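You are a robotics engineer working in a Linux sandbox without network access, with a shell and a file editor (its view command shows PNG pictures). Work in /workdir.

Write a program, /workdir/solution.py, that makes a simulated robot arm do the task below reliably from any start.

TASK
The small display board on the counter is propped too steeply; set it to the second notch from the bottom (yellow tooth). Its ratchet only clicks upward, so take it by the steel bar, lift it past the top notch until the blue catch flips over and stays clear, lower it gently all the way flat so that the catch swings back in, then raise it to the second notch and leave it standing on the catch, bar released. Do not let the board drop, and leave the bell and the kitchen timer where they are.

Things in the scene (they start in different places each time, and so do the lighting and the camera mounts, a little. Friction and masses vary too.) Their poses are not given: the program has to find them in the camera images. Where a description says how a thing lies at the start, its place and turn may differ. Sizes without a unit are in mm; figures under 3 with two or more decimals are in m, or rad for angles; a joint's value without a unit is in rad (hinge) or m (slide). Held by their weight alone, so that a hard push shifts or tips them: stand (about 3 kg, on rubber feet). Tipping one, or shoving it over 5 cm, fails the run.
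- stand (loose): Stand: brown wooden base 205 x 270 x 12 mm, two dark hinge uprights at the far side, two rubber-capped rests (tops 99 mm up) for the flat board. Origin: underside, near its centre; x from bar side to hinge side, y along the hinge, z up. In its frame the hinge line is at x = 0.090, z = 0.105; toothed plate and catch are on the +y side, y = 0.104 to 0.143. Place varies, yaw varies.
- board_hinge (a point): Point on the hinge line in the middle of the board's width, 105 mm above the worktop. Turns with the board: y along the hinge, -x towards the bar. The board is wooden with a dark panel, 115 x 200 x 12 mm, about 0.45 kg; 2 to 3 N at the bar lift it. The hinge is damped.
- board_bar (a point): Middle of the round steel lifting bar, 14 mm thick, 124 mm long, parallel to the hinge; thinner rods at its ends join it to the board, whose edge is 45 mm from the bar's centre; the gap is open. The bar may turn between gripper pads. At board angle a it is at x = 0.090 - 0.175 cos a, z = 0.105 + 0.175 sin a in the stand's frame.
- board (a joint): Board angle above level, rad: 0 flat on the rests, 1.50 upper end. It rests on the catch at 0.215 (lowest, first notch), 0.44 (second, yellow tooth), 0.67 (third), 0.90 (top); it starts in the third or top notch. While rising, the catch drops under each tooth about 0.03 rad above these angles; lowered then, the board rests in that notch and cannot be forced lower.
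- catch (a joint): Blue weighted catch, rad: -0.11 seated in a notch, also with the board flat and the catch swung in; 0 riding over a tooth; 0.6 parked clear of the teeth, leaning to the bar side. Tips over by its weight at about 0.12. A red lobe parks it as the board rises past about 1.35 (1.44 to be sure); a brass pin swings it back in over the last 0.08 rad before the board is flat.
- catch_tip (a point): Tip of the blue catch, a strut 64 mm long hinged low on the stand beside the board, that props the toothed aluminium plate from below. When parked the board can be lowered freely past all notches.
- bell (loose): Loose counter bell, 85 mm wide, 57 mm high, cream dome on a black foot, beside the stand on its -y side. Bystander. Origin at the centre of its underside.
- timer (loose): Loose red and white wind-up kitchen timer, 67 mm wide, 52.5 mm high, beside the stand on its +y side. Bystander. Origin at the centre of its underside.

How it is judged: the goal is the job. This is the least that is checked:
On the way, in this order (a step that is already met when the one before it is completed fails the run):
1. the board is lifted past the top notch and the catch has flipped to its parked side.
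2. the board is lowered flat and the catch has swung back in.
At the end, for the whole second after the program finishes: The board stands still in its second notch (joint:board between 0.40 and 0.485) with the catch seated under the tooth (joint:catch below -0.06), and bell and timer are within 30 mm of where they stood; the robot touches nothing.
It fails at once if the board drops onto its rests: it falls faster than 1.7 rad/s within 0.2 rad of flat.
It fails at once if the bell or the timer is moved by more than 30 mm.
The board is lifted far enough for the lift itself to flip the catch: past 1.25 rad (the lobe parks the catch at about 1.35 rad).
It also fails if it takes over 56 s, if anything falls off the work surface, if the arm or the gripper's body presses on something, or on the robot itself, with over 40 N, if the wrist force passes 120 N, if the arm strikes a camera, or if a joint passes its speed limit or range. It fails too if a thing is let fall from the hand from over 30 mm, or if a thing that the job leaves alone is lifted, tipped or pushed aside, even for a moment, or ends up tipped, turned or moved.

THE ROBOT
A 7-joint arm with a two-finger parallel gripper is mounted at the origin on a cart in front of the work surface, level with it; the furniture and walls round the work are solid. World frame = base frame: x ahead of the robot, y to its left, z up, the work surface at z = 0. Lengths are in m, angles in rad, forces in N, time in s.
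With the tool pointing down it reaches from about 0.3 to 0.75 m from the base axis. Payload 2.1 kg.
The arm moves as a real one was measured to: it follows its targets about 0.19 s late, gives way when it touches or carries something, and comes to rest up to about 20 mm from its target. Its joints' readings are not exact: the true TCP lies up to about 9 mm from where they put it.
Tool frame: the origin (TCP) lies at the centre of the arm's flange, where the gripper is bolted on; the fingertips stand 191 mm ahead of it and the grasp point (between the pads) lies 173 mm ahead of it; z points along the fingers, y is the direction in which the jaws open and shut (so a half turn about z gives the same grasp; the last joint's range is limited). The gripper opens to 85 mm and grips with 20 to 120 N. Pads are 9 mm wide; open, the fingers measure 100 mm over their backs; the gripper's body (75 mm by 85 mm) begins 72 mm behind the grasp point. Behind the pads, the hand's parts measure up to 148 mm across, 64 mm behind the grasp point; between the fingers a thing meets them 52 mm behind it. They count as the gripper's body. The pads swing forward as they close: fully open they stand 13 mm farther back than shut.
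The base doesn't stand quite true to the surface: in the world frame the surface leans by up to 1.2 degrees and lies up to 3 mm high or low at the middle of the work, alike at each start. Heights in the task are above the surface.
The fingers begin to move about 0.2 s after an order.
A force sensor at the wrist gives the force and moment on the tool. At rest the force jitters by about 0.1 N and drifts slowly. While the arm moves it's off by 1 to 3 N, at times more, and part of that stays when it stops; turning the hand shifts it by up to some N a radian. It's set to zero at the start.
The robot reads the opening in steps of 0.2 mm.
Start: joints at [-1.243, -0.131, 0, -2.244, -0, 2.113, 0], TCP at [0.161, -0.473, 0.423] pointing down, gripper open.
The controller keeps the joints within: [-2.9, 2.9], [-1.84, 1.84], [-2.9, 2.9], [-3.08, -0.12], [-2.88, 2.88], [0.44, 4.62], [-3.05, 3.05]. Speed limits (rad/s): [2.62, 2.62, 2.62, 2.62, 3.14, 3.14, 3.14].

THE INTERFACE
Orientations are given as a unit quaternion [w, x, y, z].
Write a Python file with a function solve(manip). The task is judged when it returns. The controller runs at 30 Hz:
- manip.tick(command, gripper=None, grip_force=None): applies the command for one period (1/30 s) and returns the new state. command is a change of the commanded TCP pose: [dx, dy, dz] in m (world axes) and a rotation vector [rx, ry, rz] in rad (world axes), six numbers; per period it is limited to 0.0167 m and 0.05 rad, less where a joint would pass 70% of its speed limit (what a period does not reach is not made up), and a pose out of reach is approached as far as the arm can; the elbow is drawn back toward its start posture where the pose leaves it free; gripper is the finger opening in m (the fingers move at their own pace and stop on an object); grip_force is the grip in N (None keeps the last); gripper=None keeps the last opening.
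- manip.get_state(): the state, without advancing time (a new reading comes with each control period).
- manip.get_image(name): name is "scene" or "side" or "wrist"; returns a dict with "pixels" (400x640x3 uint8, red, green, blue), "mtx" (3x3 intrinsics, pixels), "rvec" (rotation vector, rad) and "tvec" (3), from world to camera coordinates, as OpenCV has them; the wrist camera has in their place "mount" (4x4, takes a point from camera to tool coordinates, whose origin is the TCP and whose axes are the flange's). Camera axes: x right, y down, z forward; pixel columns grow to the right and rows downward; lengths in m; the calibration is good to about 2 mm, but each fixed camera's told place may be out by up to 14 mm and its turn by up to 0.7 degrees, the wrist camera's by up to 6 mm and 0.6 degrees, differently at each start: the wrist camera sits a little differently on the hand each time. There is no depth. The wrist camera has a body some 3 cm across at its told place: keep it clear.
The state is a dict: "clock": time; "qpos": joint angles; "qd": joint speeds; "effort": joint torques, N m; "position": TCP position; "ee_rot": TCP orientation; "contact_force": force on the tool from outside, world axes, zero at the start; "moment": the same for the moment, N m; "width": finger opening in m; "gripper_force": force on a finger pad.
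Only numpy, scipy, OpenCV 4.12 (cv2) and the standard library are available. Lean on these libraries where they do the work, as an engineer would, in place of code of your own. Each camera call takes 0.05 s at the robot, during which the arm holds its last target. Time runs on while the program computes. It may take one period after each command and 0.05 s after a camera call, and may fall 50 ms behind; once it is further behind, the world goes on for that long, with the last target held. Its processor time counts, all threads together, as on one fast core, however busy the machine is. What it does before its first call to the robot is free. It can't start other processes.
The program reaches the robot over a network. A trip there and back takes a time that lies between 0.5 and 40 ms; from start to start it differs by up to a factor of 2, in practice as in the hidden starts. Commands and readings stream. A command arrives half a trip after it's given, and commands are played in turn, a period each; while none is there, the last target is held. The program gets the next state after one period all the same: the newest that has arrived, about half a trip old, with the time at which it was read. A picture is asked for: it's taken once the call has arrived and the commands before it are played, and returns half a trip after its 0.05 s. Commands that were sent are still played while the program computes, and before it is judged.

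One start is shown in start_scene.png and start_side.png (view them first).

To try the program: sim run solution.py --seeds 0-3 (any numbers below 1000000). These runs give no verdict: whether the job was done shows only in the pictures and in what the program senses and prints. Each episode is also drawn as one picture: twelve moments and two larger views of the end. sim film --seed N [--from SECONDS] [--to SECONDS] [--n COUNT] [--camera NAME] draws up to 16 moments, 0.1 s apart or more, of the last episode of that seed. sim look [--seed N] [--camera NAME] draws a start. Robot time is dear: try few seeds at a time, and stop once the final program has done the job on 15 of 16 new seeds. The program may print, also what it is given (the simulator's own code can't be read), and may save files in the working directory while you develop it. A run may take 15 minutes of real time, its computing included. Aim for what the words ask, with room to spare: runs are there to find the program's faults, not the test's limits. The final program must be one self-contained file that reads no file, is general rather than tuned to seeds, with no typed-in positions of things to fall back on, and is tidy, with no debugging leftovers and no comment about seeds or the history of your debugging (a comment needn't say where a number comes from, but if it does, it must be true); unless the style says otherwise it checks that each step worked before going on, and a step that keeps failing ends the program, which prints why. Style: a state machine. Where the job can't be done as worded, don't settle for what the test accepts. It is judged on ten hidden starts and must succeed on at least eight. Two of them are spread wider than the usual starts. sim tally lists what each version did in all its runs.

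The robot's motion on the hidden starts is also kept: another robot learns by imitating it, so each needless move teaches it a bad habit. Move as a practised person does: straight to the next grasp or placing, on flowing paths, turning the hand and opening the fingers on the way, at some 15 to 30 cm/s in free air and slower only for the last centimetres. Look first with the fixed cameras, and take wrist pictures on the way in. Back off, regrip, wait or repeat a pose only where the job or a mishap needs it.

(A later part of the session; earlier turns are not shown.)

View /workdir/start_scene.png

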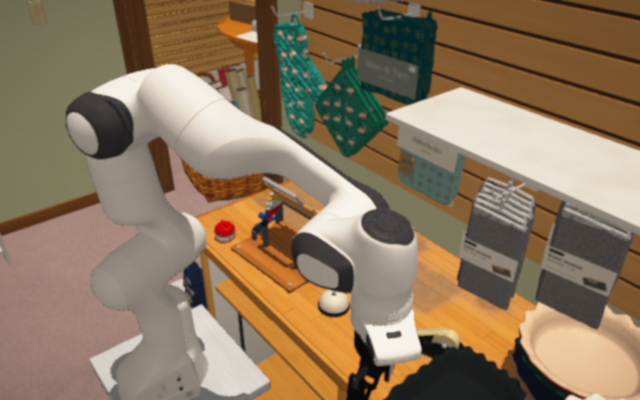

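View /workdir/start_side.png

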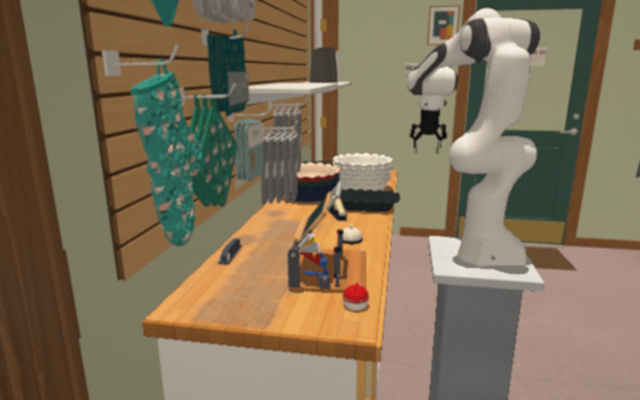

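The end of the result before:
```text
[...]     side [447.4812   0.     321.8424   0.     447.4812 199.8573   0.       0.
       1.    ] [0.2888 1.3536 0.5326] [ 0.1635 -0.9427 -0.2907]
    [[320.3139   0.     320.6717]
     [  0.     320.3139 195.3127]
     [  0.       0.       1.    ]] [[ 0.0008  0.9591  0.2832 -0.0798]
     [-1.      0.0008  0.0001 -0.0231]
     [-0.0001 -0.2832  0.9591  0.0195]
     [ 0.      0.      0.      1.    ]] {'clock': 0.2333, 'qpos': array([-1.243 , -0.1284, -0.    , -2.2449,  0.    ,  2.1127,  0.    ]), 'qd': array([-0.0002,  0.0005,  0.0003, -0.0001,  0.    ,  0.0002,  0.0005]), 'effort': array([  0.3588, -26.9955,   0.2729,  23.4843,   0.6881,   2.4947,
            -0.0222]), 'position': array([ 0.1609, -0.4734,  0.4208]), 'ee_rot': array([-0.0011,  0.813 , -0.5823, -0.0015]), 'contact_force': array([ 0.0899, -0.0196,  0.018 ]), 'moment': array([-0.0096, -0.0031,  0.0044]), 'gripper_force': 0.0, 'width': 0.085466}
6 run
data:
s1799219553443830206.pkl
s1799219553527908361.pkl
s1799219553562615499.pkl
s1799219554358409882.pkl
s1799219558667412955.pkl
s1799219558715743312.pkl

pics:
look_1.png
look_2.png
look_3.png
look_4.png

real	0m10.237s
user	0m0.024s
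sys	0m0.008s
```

```bash
cd /workdir; cat > m.py <<'E'
import pickle,glob,cv2,numpy as np
ims=[];im2=[]
for f in sorted(glob.glob('data/s*.pkl')):
    d=pickle.load(open(f,'rb'))
    ims.append(cv2.resize(d['side']['pixels'][170:330,230:430,::-1],None,fx=3.2,fy=3.2,interpolation=cv2.INTER_CUBIC))
    im2.append(cv2.resize(d['scene']['pixels'][160:320,180:380,::-1],None,fx=3.2,fy=3.2,interpolation=cv2.INTER_CUBIC))
cv2.imwrite('a.png',np.vstack([np.hstack(ims[:3]),np.hstack(ims[3:6])]))
cv2.imwrite('b.png',np.vstack([np.hstack(im2[:3]),np.hstack(im2[3:6])]))
E
python3 m.py
```

View /workdir/a.png

View /workdir/b.png

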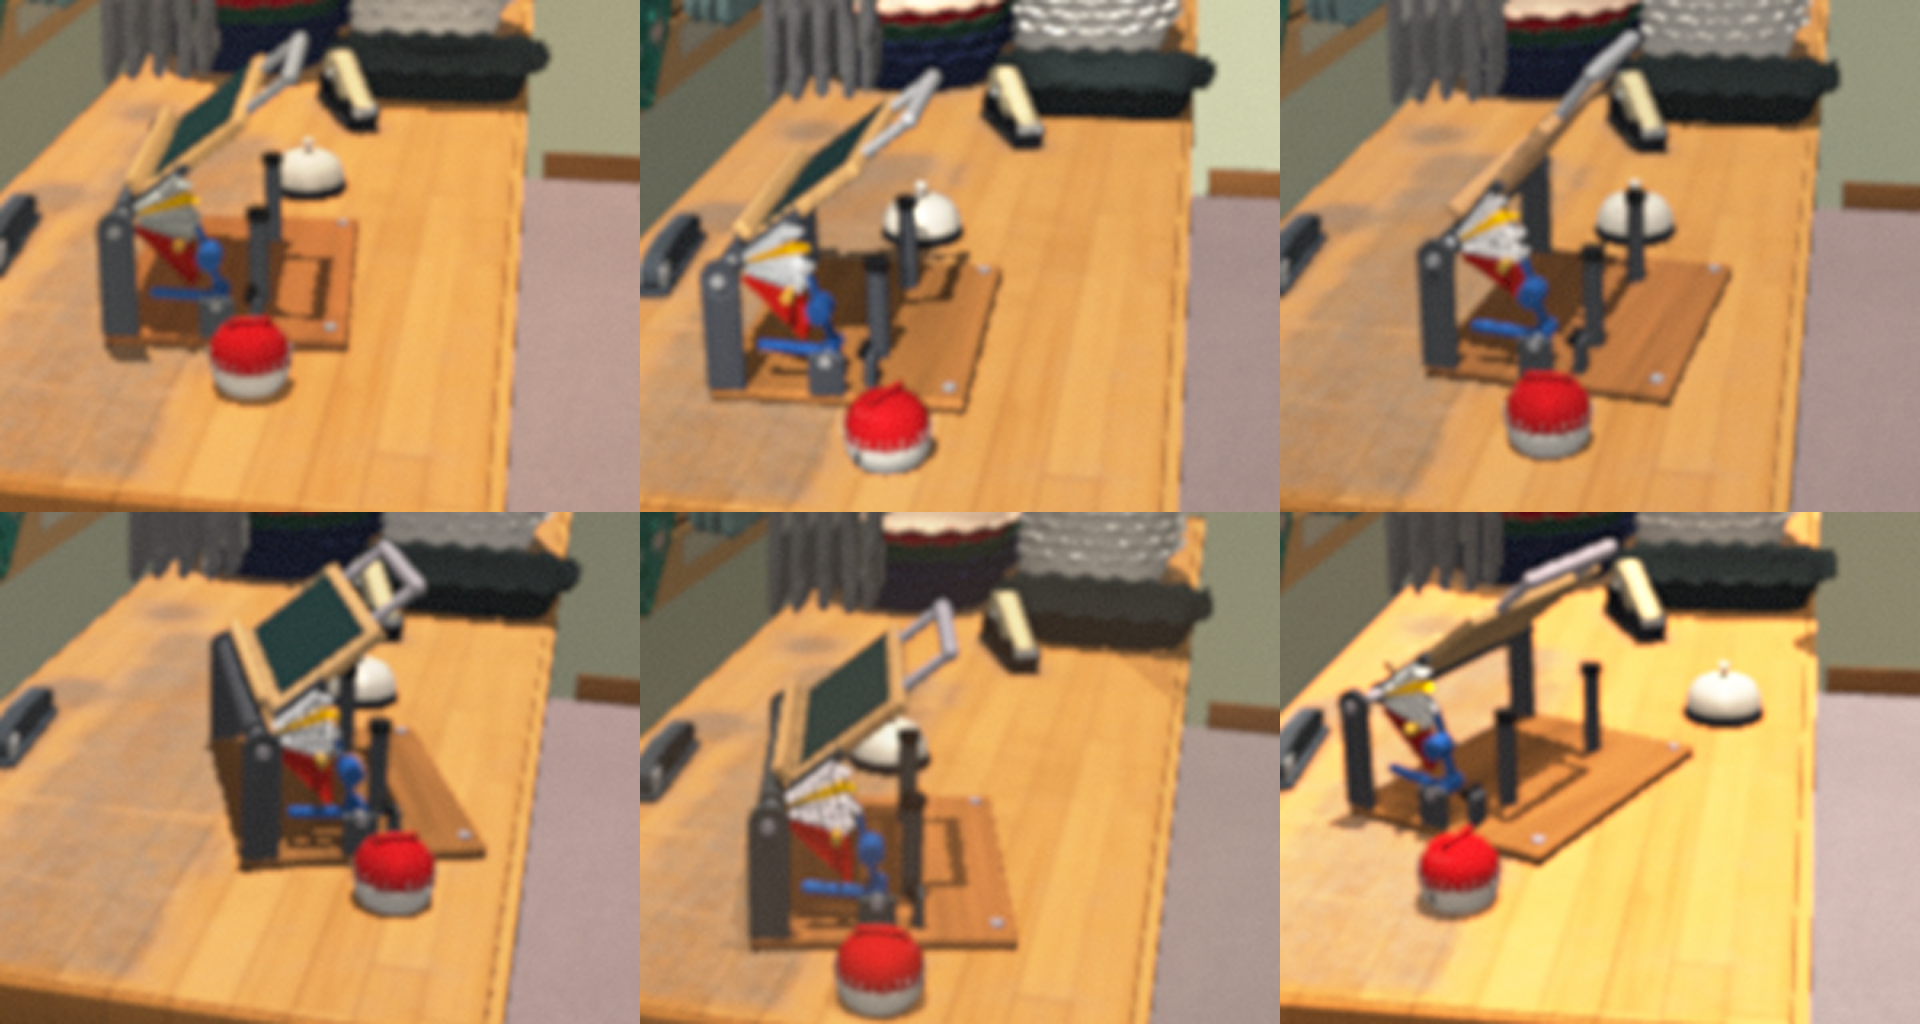

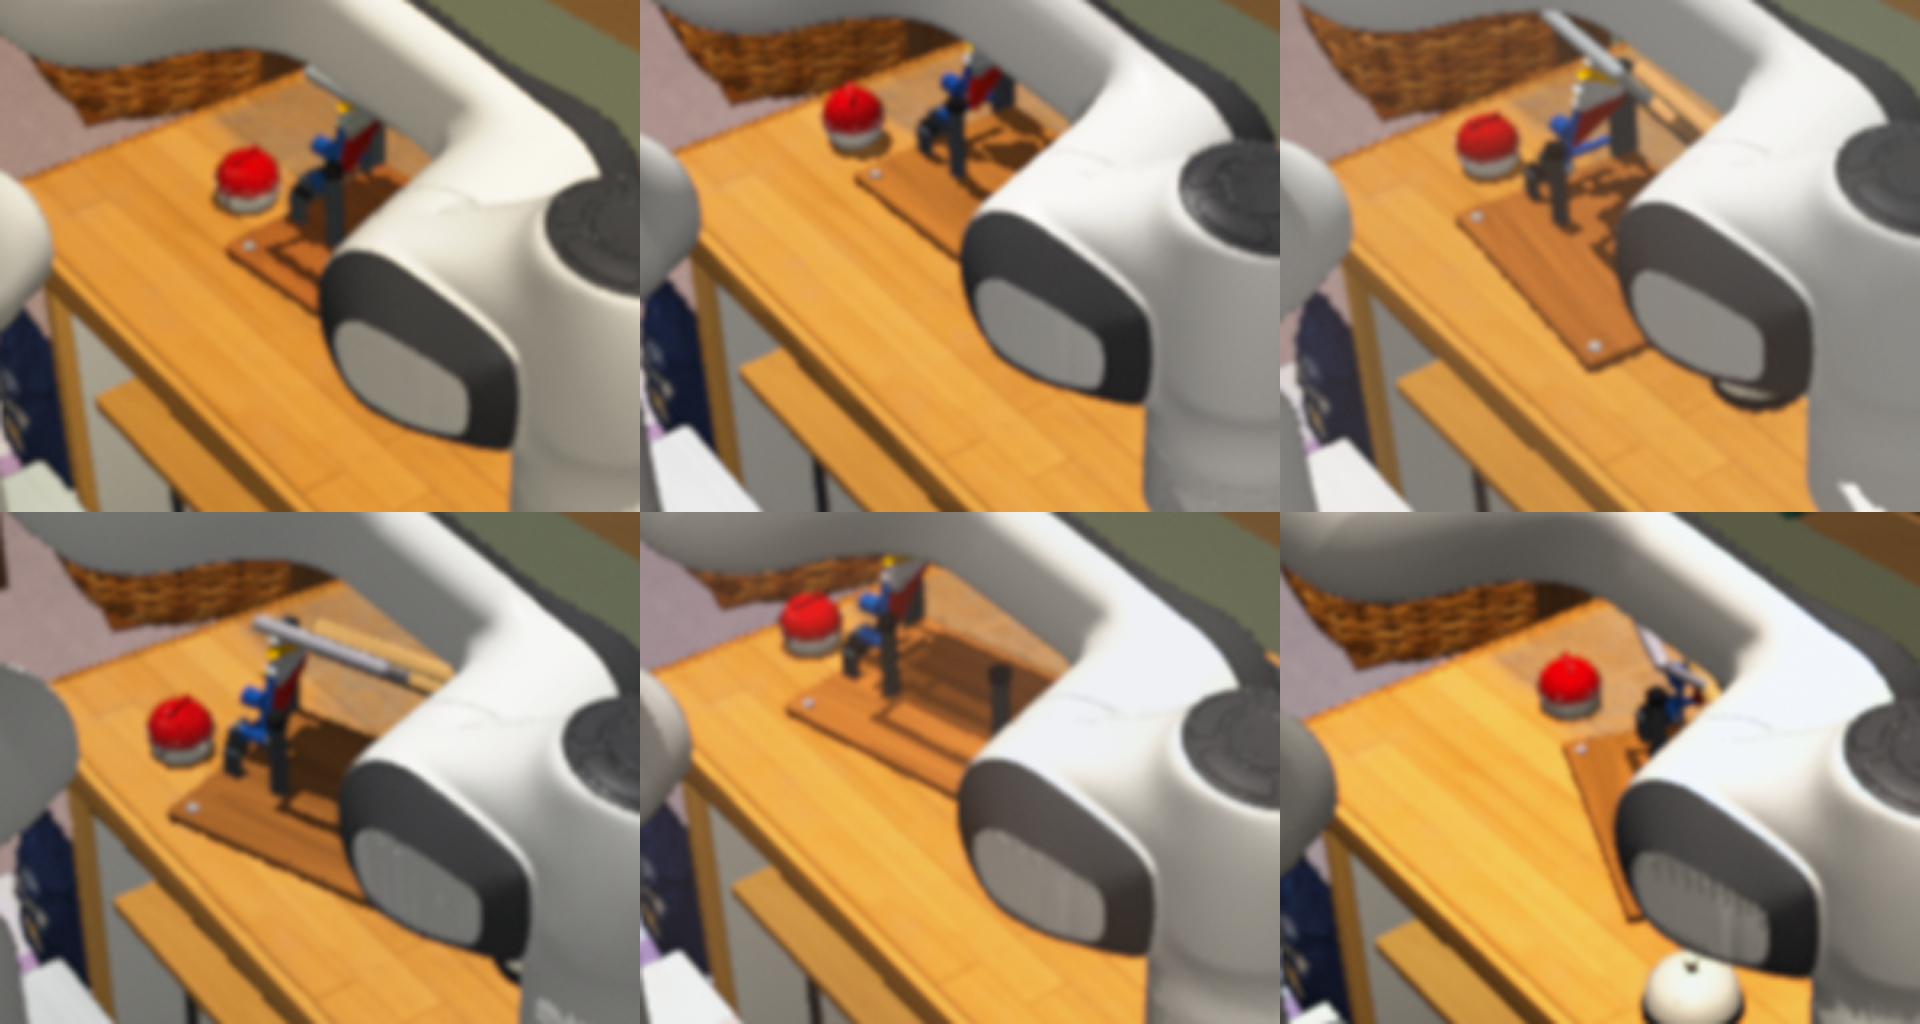

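```bash
cd /workdir; cat > m2.py <<'E'
import pickle,glob,cv2,numpy as np
np.set_printoptions(precision=3,suppress=True)
D=[pickle.load(open(f,'rb')) for f in sorted(glob.glob('data/s*.pkl'))]
def ray(c,u,v):
    R=cv2.Rodrigues(np.array(c['rvec']))[0];o=-R.T@np.ravel(c['tvec']);return o,R.T@np.linalg.solve(c['mtx'],[u,v,1])
def bp(c,u,v,z):
    o,d=ray(c,u,v);return o+d*(z-o[2])/d[2]
pts=[[(355,220),(347,343),(104,343)],[(1000,268),(965,405),(710,395)],[(1730,267),(1668,398),(1425,370)],[(415,728),(484,850),(241,864)],[(988,797),(1016,941),(751,945)],[(1691,749),(1540,857),(1345,810)]]
for i,(d,p) in enumerate(zip(D,pts)):
    P=[bp(d['side'],230+(u-640*(i%3)+.5)/3.2-.5,170+(v-512*(i//3)+.5)/3.2-.5,.012) for u,v in p]
    print((P[0]+P[2])/2,np.arctan2(*(P[2]-P[1])[[1,0]]),np.arctan2(*(P[1]-P[0])[[1,0]])-np.pi/2,np.linalg.norm(P[0]-P[1]),np.linalg.norm(P[2]-P[1]))
c=D[0]['side']
for uv in[(145,322),(380,348),(395,235),(260,205)]:print(bp(c,*uv,0))
def tri(a,b):
    A=0;B=0
    for o,d in(a,b):
        d=d/np.linalg.norm(d);M=np.eye(3)-np.outer(d,d);A=A+M;B=B+M@o
    return np.linalg.solve(A,B)
cv2.imwrite('a.png',cv2.resize(np.vstack([D[0]['side']['pixels'],D[0]['scene']['pixels']])[...,::-1],None,fx=1.5,fy=1.5))
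E
python3 m2.py
```

View /workdir/a.png

```text
[0.522 0.198 0.012] 0.18199749942638946 0.10197451660385903 0.2695164831893731 0.19744304935307805
[0.556 0.297 0.012] 0.07713444961679788 0.04101539113780972 0.2572522510575552 0.19512804922237958
[0.455 0.27  0.012] -0.04725053500499392 -0.09401595373392313 0.260569906553692 0.18977346365797937
[0.453 0.169 0.012] 0.40938032557483334 0.333112995203509 0.28028874878279375 0.20596945432432004
[0.51  0.323 0.012] 0.31099493911899073 0.2513073317641896 0.2604161360572943 0.1944794452256419
[0.537 0.189 0.012] -0.3279685099960883 -0.38897603738090414 0.2595304612384863 0.1928071349395459
[0.801 0.582 0.   ]
[0.291 0.585 0.   ]
[ 0.268 -0.048  0.   ]
[ 0.805 -0.281  0.   ]
```

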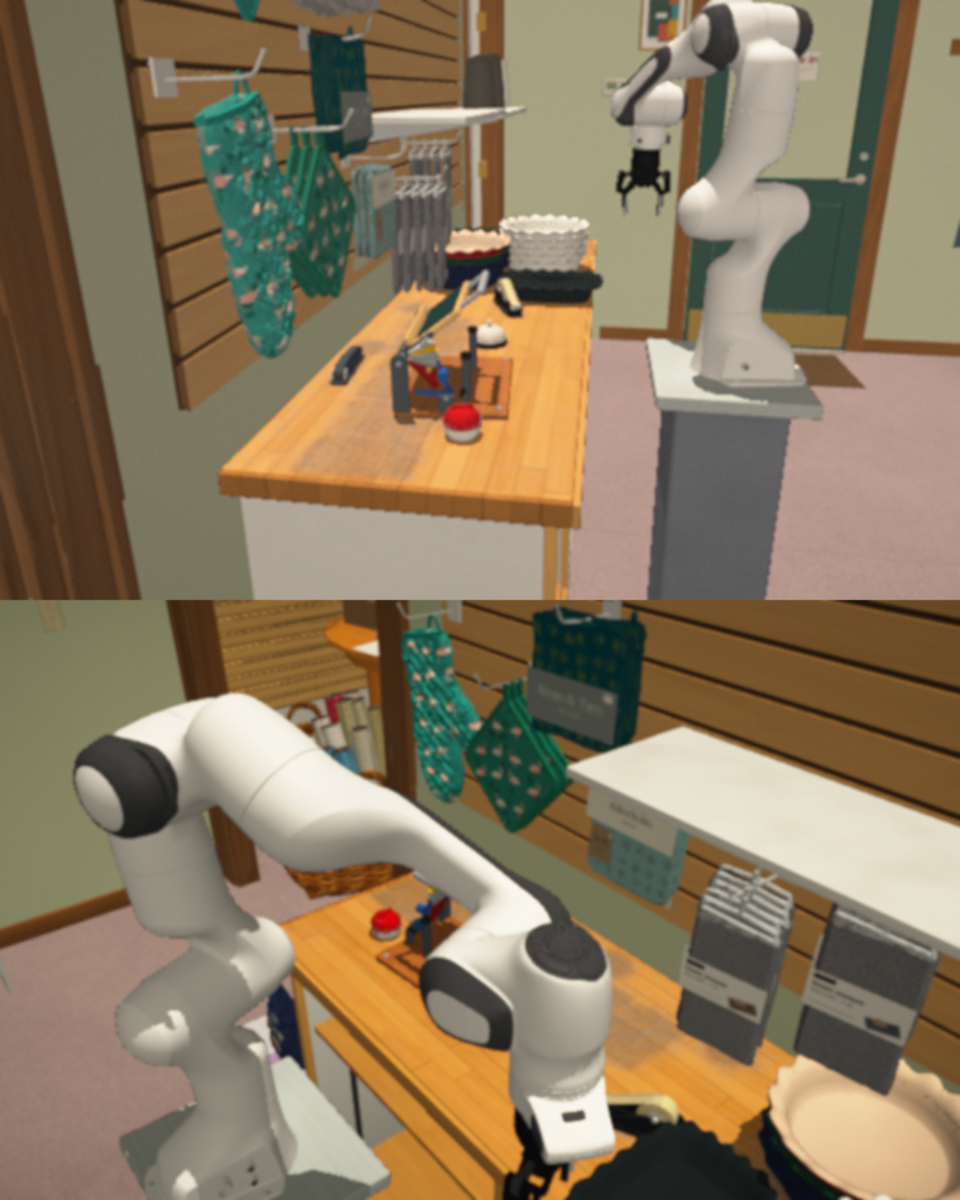

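```bash
cd /workdir; cat >> m2.py <<'E'
d=D[0]
print('shelf',tri(ray(d['side'],350,72),ray(d['scene'],640,290)),tri(ray(d['side'],255,86),ray(d['scene'],380,115)),tri(ray(d['side'],280,84),ray(d['scene'],380,115)))
o,r=ray(d['scene'],380,115)
for z in(.4,.45,.5,.55):print(z,bp(d['scene'],380,115,z),bp(d['scene'],640,235,z),bp(d['scene'],458,87,z))
E
python3 m2.py | tail -5
cat > probe1.py <<'E'
import numpy as np, pickle, time
from scipy.spatial.transform import Rotation as Rot
def solve(manip):
    log=[];pics=[]
    s=manip.get_state()
    p=np.array(s['position']);q=s['ee_rot'];R=Rot.from_quat([*q[1:],q[0]])
    def snap(names):
        a=manip.get_state();d={n:manip.get_image(n) for n in names};d['state']=a;d['after']=manip.get_state();pics.append(d)
    snap(['side','scene'])
    def down(h,tilt=0): return Rot.from_rotvec([0,tilt,0])*Rot.from_euler('z',h)*Rot.from_euler('x',np.pi)
    def go(pn,Rn):
        nonlocal p,R
        s=manip.tick(np.r_[pn-p,(Rn*R.inv()).as_rotvec()]);p=pn;R=Rn;log.append((p,R.as_quat(),s))
    h=-1.243;a0=-1.243;r0=.5;z0=p[2]
    n=110
    for i in range(1,n+1):
        u=i/n;u=u*u*(3-2*u)
        a=a0+(0.05-a0)*u;r=r0+(.45-r0)*min(1,2*u)
        go(np.array([r*np.cos(a),r*np.sin(a),z0+(.52-z0)*u]),down(h+(np.pi/2-h)*u))
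    h=np.pi/2
    for tgt in [p.copy(),(.48,.15,.54),(.52,.27,.54),(.44,.27,.52),(.58,.2,.54)]:
        p0=p.copy()
        for i in range(1,25):
            u=i/24;u=u*u*(3-2*u);go(p0+(np.array(tgt)-p0)*u,R)
        for i in range(20):go(p,R)
        snap(['wrist','side','scene'])
    pickle.dump((pics,log),open(f'data/p{time.time_ns()}.pkl','wb'))
E
sim run probe1.py --seeds 0-1
```

```text
shelf [ 0.488 -0.693  0.493] [0.691 0.043 0.453] [ 0.635 -0.008  0.471]
0.4 [0.721 0.082 0.4  ] [ 0.725 -0.598  0.4  ] [1.033 0.081 0.4  ]
0.45 [0.642 0.004 0.45 ] [ 0.646 -0.62   0.45 ] [0.929 0.003 0.45 ]
0.5 [ 0.563 -0.074  0.5  ] [ 0.567 -0.642  0.5  ] [ 0.824 -0.076  0.5  ]
0.55 [ 0.484 -0.153  0.55 ] [ 0.487 -0.664  0.55 ] [ 0.719 -0.154  0.55 ]
seed 0: ran (13.57 s)
  peaks (forces smoothed over 0.04 s; joint_speed as a share of its limit): {'wrist_N': 1.54, 'joint_speed': 0.28}
seed 1: ran (13.62 s)
  peaks (forces smoothed over 0.04 s; joint_speed as a share of its limit): {'wrist_N': 1.54, 'joint_speed': 0.28}
seed 0 drawn, picture: /workdir/pics/film_8_0.png
seed 1 drawn, picture: /workdir/pics/film_8_1.png
2 run
```

```bash
cd /workdir; cat > m3.py <<'E'
import pickle,glob,cv2,numpy as np
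from scipy.spatial.transform import Rotation as Rot
np.set_printoptions(precision=4,suppress=True,linewidth=200)
for k,f in enumerate(sorted(glob.glob('data/p*.pkl'))):
    pics,log=pickle.load(open(f,'rb'))
    ims=[p['wrist']['pixels'] for p in pics[1:]]+[pics[1]['scene']['pixels']]
    cv2.imwrite('ab'[k]+'.png',np.vstack([np.hstack(ims[:3]),np.hstack(ims[3:])])[...,::-1])
    if k==0:
      for p,q,s in log[::8]:
        e=s['ee_rot']
        print(round(s['clock'],2),p,s['position']-p,(Rot.from_quat([*e[1:],e[0]])*Rot.from_quat(q).inv()).as_rotvec(),s['contact_force'].round(1))
    print(pics[1]['state']['clock'],pics[1]['after']['clock'],pics[1]['wrist'].keys(),pics[2]['state']['qpos'])
E
python3 m3.py
```

View /workdir/a.png

View /workdir/b.png

View /workdir/pics/film_8_0.png

```text
0.17 [ 0.1611 -0.4733  0.4209] [-0.0001 -0.0001 -0.    ] [ 0.0036  0.0012 -0.0007] [0.  0.1 0. ]
0.44 [ 0.1719 -0.4675  0.4227] [-0.0104 -0.0057 -0.0019] [ 0.0035  0.0013 -0.0524] [-0.5 -0.3  0.2]
0.71 [ 0.1971 -0.4525  0.4272] [-0.0223 -0.0159 -0.0064] [ 0.0033  0.002  -0.1246] [-2.  -0.6  0.3]
0.97 [ 0.2325 -0.4278  0.4339] [-0.0267 -0.0276 -0.0115] [-0.0012  0.0036 -0.1744] [-2.9 -0.6 -0.8]
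1.24 [ 0.2729 -0.3929  0.4423] [-0.0276 -0.0374 -0.0129] [-0.0094  0.0022 -0.2128] [-3.7  0.4 -0.4]
1.51 [ 0.3135 -0.3484  0.4519] [-0.0258 -0.0442 -0.0131] [-0.0084 -0.0002 -0.2418] [-3.4 -0.4 -0.8]
1.77 [ 0.3499 -0.2958  0.4623] [-0.0207 -0.0493 -0.0133] [-0.0061 -0.0017 -0.2603] [-6.3 -0.5 -0.8]
2.04 [ 0.381  -0.2395  0.4731] [-0.0158 -0.0505 -0.0132] [-0.0036 -0.0021 -0.2683] [-5.7 -3.1 -0.4]
2.31 [ 0.4105 -0.1844  0.4838] [-0.0154 -0.0475 -0.0128] [-0.0043 -0.0042 -0.266 ] [-8.  -3.9  1.5]
2.58 [ 0.4312 -0.1289  0.4939] [-0.012  -0.0452 -0.0163] [-0.0047 -0.0046 -0.2536] [-8.6 -7.4  0.1]
2.84 [ 0.4433 -0.0771  0.503 ] [-0.0065 -0.0414 -0.0163] [-0.0045 -0.0047 -0.2299] [-7.6 -9.2  0. ]
3.11 [ 0.4488 -0.033   0.5105] [-0.0014 -0.0351 -0.0148] [-0.0041 -0.0047 -0.1955] [-5.6 -9.1 -0.3]
3.38 [0.45   0.     0.5162] [ 0.0018 -0.0262 -0.0132] [-0.004  -0.0042 -0.1504] [ -6.5 -12.   -0.7]
3.64 [0.4496 0.019  0.5194] [ 0.0029 -0.0142 -0.0114] [-0.0039 -0.0038 -0.0945] [ -5.9 -12.   -1.4]
3.91 [0.4494 0.0225 0.52  ] [ 0.0027 -0.0002 -0.0095] [-0.0028 -0.0037 -0.0339] [ -4.3 -11.8  -0.6]
4.17 [0.4494 0.0225 0.52  ] [ 0.0023  0.0011 -0.0087] [ 0.0041 -0.0041 -0.0217] [ -4.7 -12.4  -0.2]
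4.44 [0.4494 0.0225 0.52  ] [ 0.002   0.0004 -0.0081] [ 0.0111 -0.0047 -0.0202] [ -4.6 -12.4  -0.5]
4.71 [0.4494 0.0225 0.52  ] [ 0.0017  0.0007 -0.0075] [ 0.0169 -0.0053 -0.0173] [ -4.8 -12.5  -0.3]
4.97 [0.4494 0.0225 0.52  ] [ 0.0015  0.0007 -0.0071] [ 0.0204 -0.0057 -0.0142] [ -4.7 -12.5  -0.7]
5.24 [0.4494 0.0225 0.52  ] [ 0.0013  0.0004 -0.0068] [ 0.0211 -0.0061 -0.0107] [ -4.7 -12.6  -0.4]
5.73 [0.4557 0.0487 0.5241] [-0.0051 -0.0247 -0.0106] [ 0.022  -0.0064 -0.0048] [ -4.  -13.4   0.2]
6.0 [0.4703 0.1097 0.5337] [-0.0171 -0.0553 -0.0135] [ 0.0192 -0.0136  0.0119] [ -3.6 -12.8   0.4]
6.27 [0.4798 0.1494 0.5399] [-0.0158 -0.0311 -0.0091] [ 0.015  -0.0186  0.0186] [ -5.8 -12.6  -0.1]
6.53 [0.48 0.15 0.54] [-0.0059 -0.0009 -0.0063] [ 0.022 -0.011  0.02 ] [ -4.8 -12.3  -0.2]
6.8 [0.48 0.15 0.54] [-0.0029 -0.0021 -0.0065] [ 0.0251 -0.0067  0.0165] [ -4.7 -12.4  -0.4]
7.29 [0.4817 0.1552 0.54  ] [-0.0049 -0.0071 -0.0058] [ 0.0263 -0.0066  0.0172] [ -4.7 -12.   -0.6]
7.56 [0.4975 0.2025 0.54  ] [-0.0188 -0.0441 -0.0046] [ 0.028  -0.0085  0.015 ] [ -4.4 -13.1  -0.7]
7.83 [0.5155 0.2565 0.54  ] [-0.0239 -0.0485 -0.0034] [ 0.0281 -0.013   0.0159] [ -4.2 -11.7  -0.9]
8.09 [0.52 0.27 0.54] [-0.0115 -0.0108 -0.0063] [ 0.0262 -0.0073  0.0197] [ -4.6 -10.9   0.2]
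8.36 [0.52 0.27 0.54] [-0.0028 -0.0013 -0.008 ] [0.0267 0.0003 0.0187] [ -4.5 -13.   -0.3]
8.62 [0.52 0.27 0.54] [-0.0018 -0.0026 -0.0058] [ 0.0262 -0.0007  0.0156] [ -4.4 -12.6  -0.5]
9.12 [0.5036 0.27   0.5359] [ 0.0143 -0.0019 -0.0017] [ 0.0249 -0.0006  0.0167] [ -4.5 -12.8  -0.3]
9.38 [0.4653 0.27   0.5263] [0.0421 0.0034 0.0025] [0.0151 0.0117 0.0201] [ -3.7 -12.7   0.3]
9.65 [0.4404 0.27   0.5201] [0.0308 0.007  0.0013] [-0.0089  0.0252  0.0249] [ -3.7 -13.2   0.2]
9.92 [0.44 0.27 0.52] [ 0.0067  0.0044 -0.001 ] [-0.0149  0.0183  0.0254] [ -5.  -12.1  -0.2]
10.18 [0.44 0.27 0.52] [ 0.0056  0.0009 -0.0025] [-0.0134  0.017   0.021 ] [ -4.3 -12.2  -0.2]
10.68 [0.446  0.267  0.5209] [-0.0005  0.0038 -0.0036] [-0.0114  0.0179  0.0218] [ -4.4 -12.3   0.1]
10.94 [0.5013 0.2394 0.5288] [-0.0492  0.0228 -0.0103] [-0.0057  0.0141  0.0025] [ -5.4 -12.4  -1. ]
11.21 [0.5643 0.2078 0.5378] [-0.0633  0.0227 -0.0082] [ 0.0187 -0.0092 -0.0169] [ -5.8 -10.6  -1.1]
11.47 [0.58 0.2  0.54] [-0.0188  0.0002 -0.0067] [ 0.0189 -0.0126 -0.0225] [ -3.3 -13.3  -2.1]
11.74 [0.58 0.2  0.54] [-0.0023 -0.0014 -0.0084] [ 0.0151 -0.0058 -0.0223] [ -4.2 -12.8  -0.5]
12.01 [0.58 0.2  0.54] [-0.0021 -0.0012 -0.0058] [ 0.0153 -0.0063 -0.0221] [ -4.5 -12.6  -0.6]
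5.275 5.5 dict_keys(['pixels', 'mtx', 'mount']) [ 0.0867 -0.2052  0.1913 -2.0325  0.0646  1.8435 -1.3301]
5.275 5.5083 dict_keys(['pixels', 'mtx', 'mount']) [ 0.0867 -0.2053  0.1913 -2.0324  0.0645  1.8435 -1.33  ]
```

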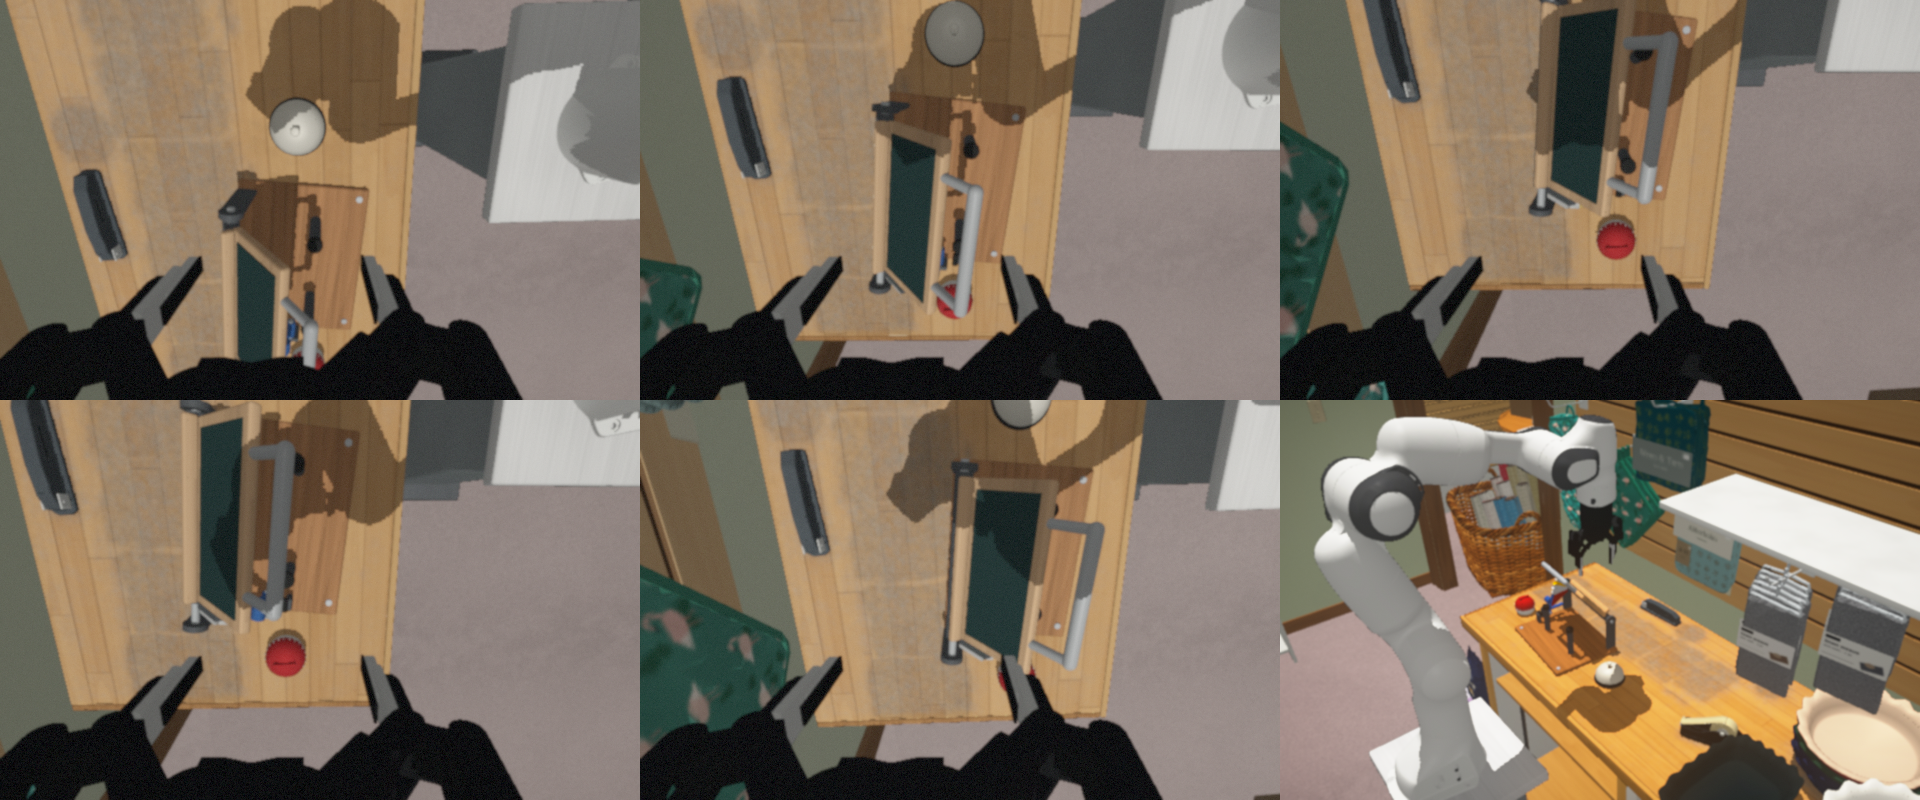

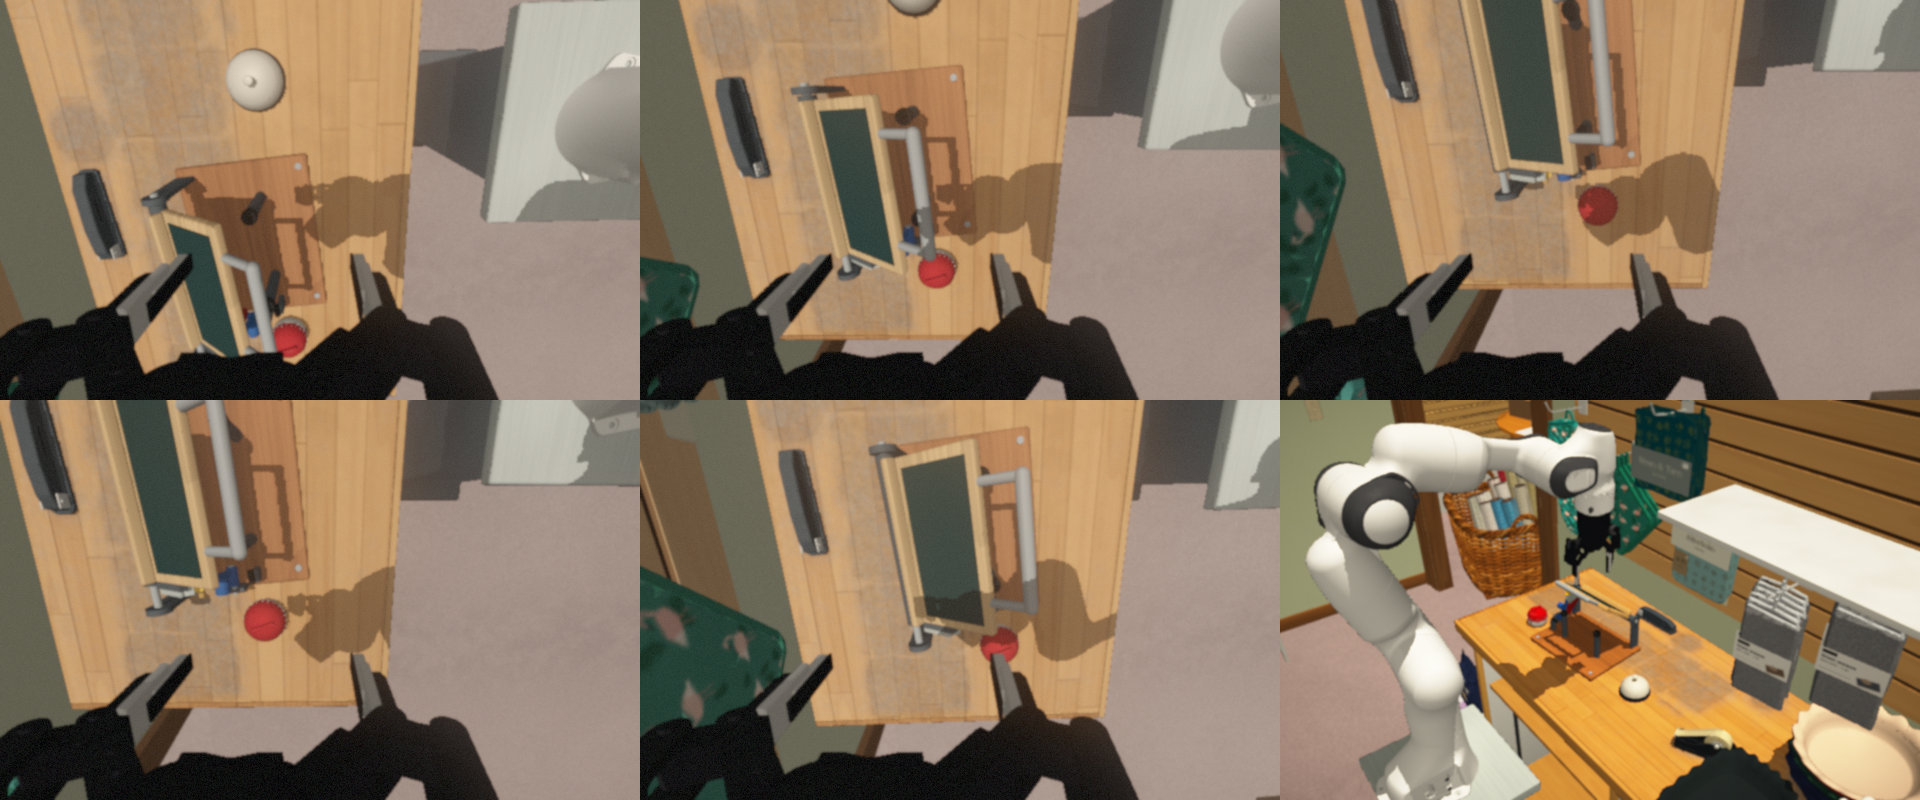

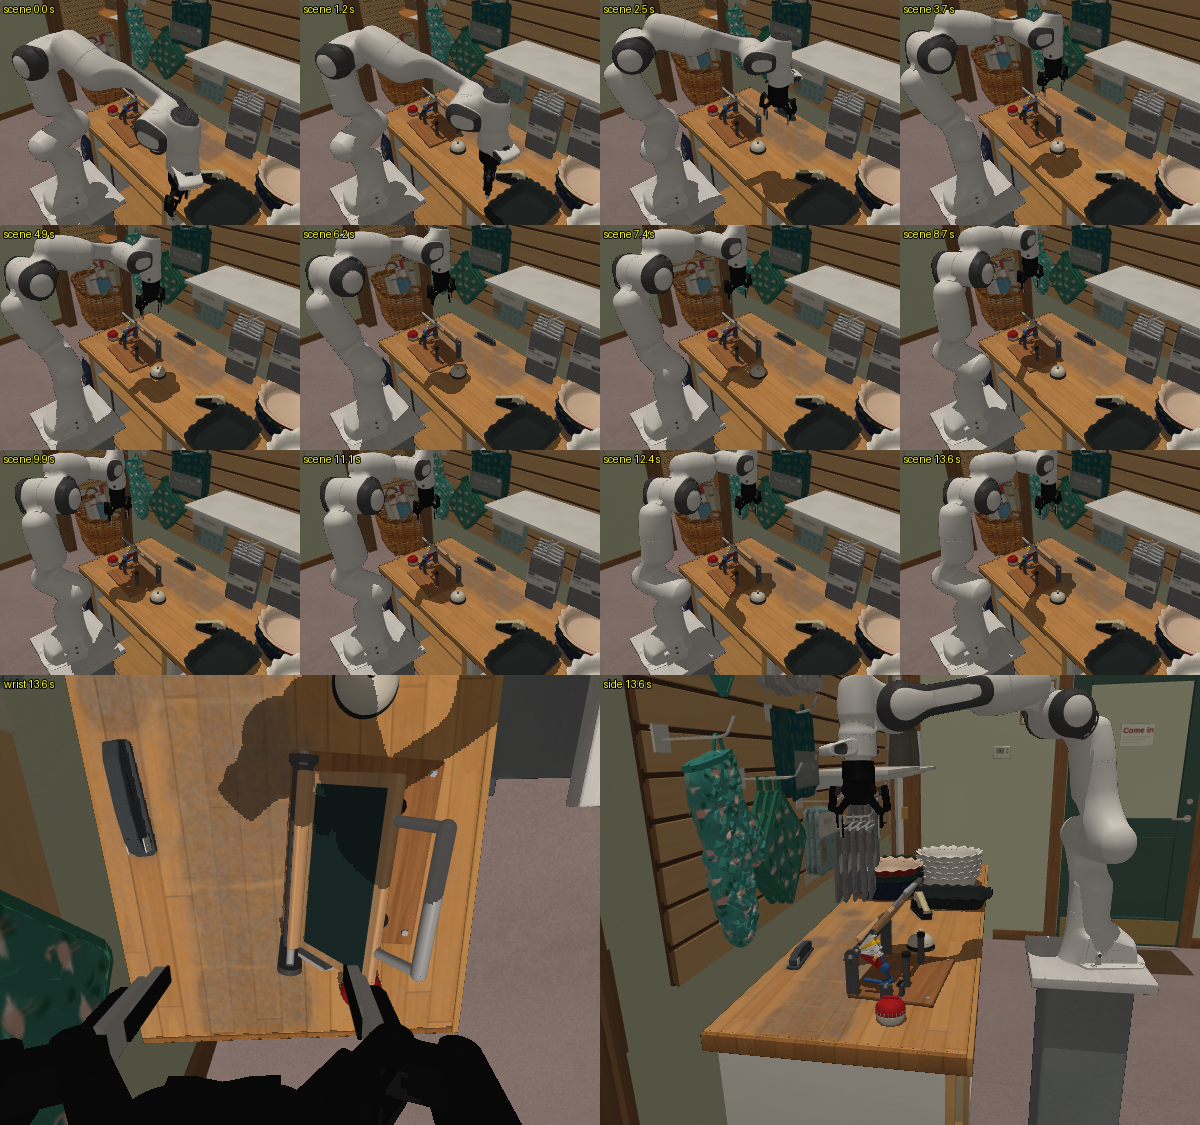

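```bash
cd /workdir; cat > m4.py <<'E'
import pickle,glob,cv2,numpy as np
P=[pickle.load(open(f,'rb'))[0] for f in sorted(glob.glob('data/p*.pkl'))]
def z(im,x,y,w,h,k):return cv2.resize(im[y:y+h,x:x+w,::-1],None,fx=k,fy=k,interpolation=cv2.INTER_CUBIC)
cv2.imwrite('a.png',np.vstack([np.hstack([z(P[i][0]['side']['pixels'],260,180,150,125,6),z(P[i][1]['scene']['pixels'],215,150,150,125,6)]) for i in(0,1)]))
def wood(im):
    f=im.astype(np.float32);return np.clip((f[...,0]-f[...,2])/(f[...,0]+f[...,2]+10)*255+100,0,255).astype(np.uint8)
cv2.imwrite('b.png',np.vstack([np.hstack([wood(P[i][2]['wrist']['pixels']),wood(P[i][5]['wrist']['pixels']),wood(P[i][0]['side']['pixels'])]) for i in(0,1)]))
E
python3 m4.py
```

View /workdir/a.png

View /workdir/b.png

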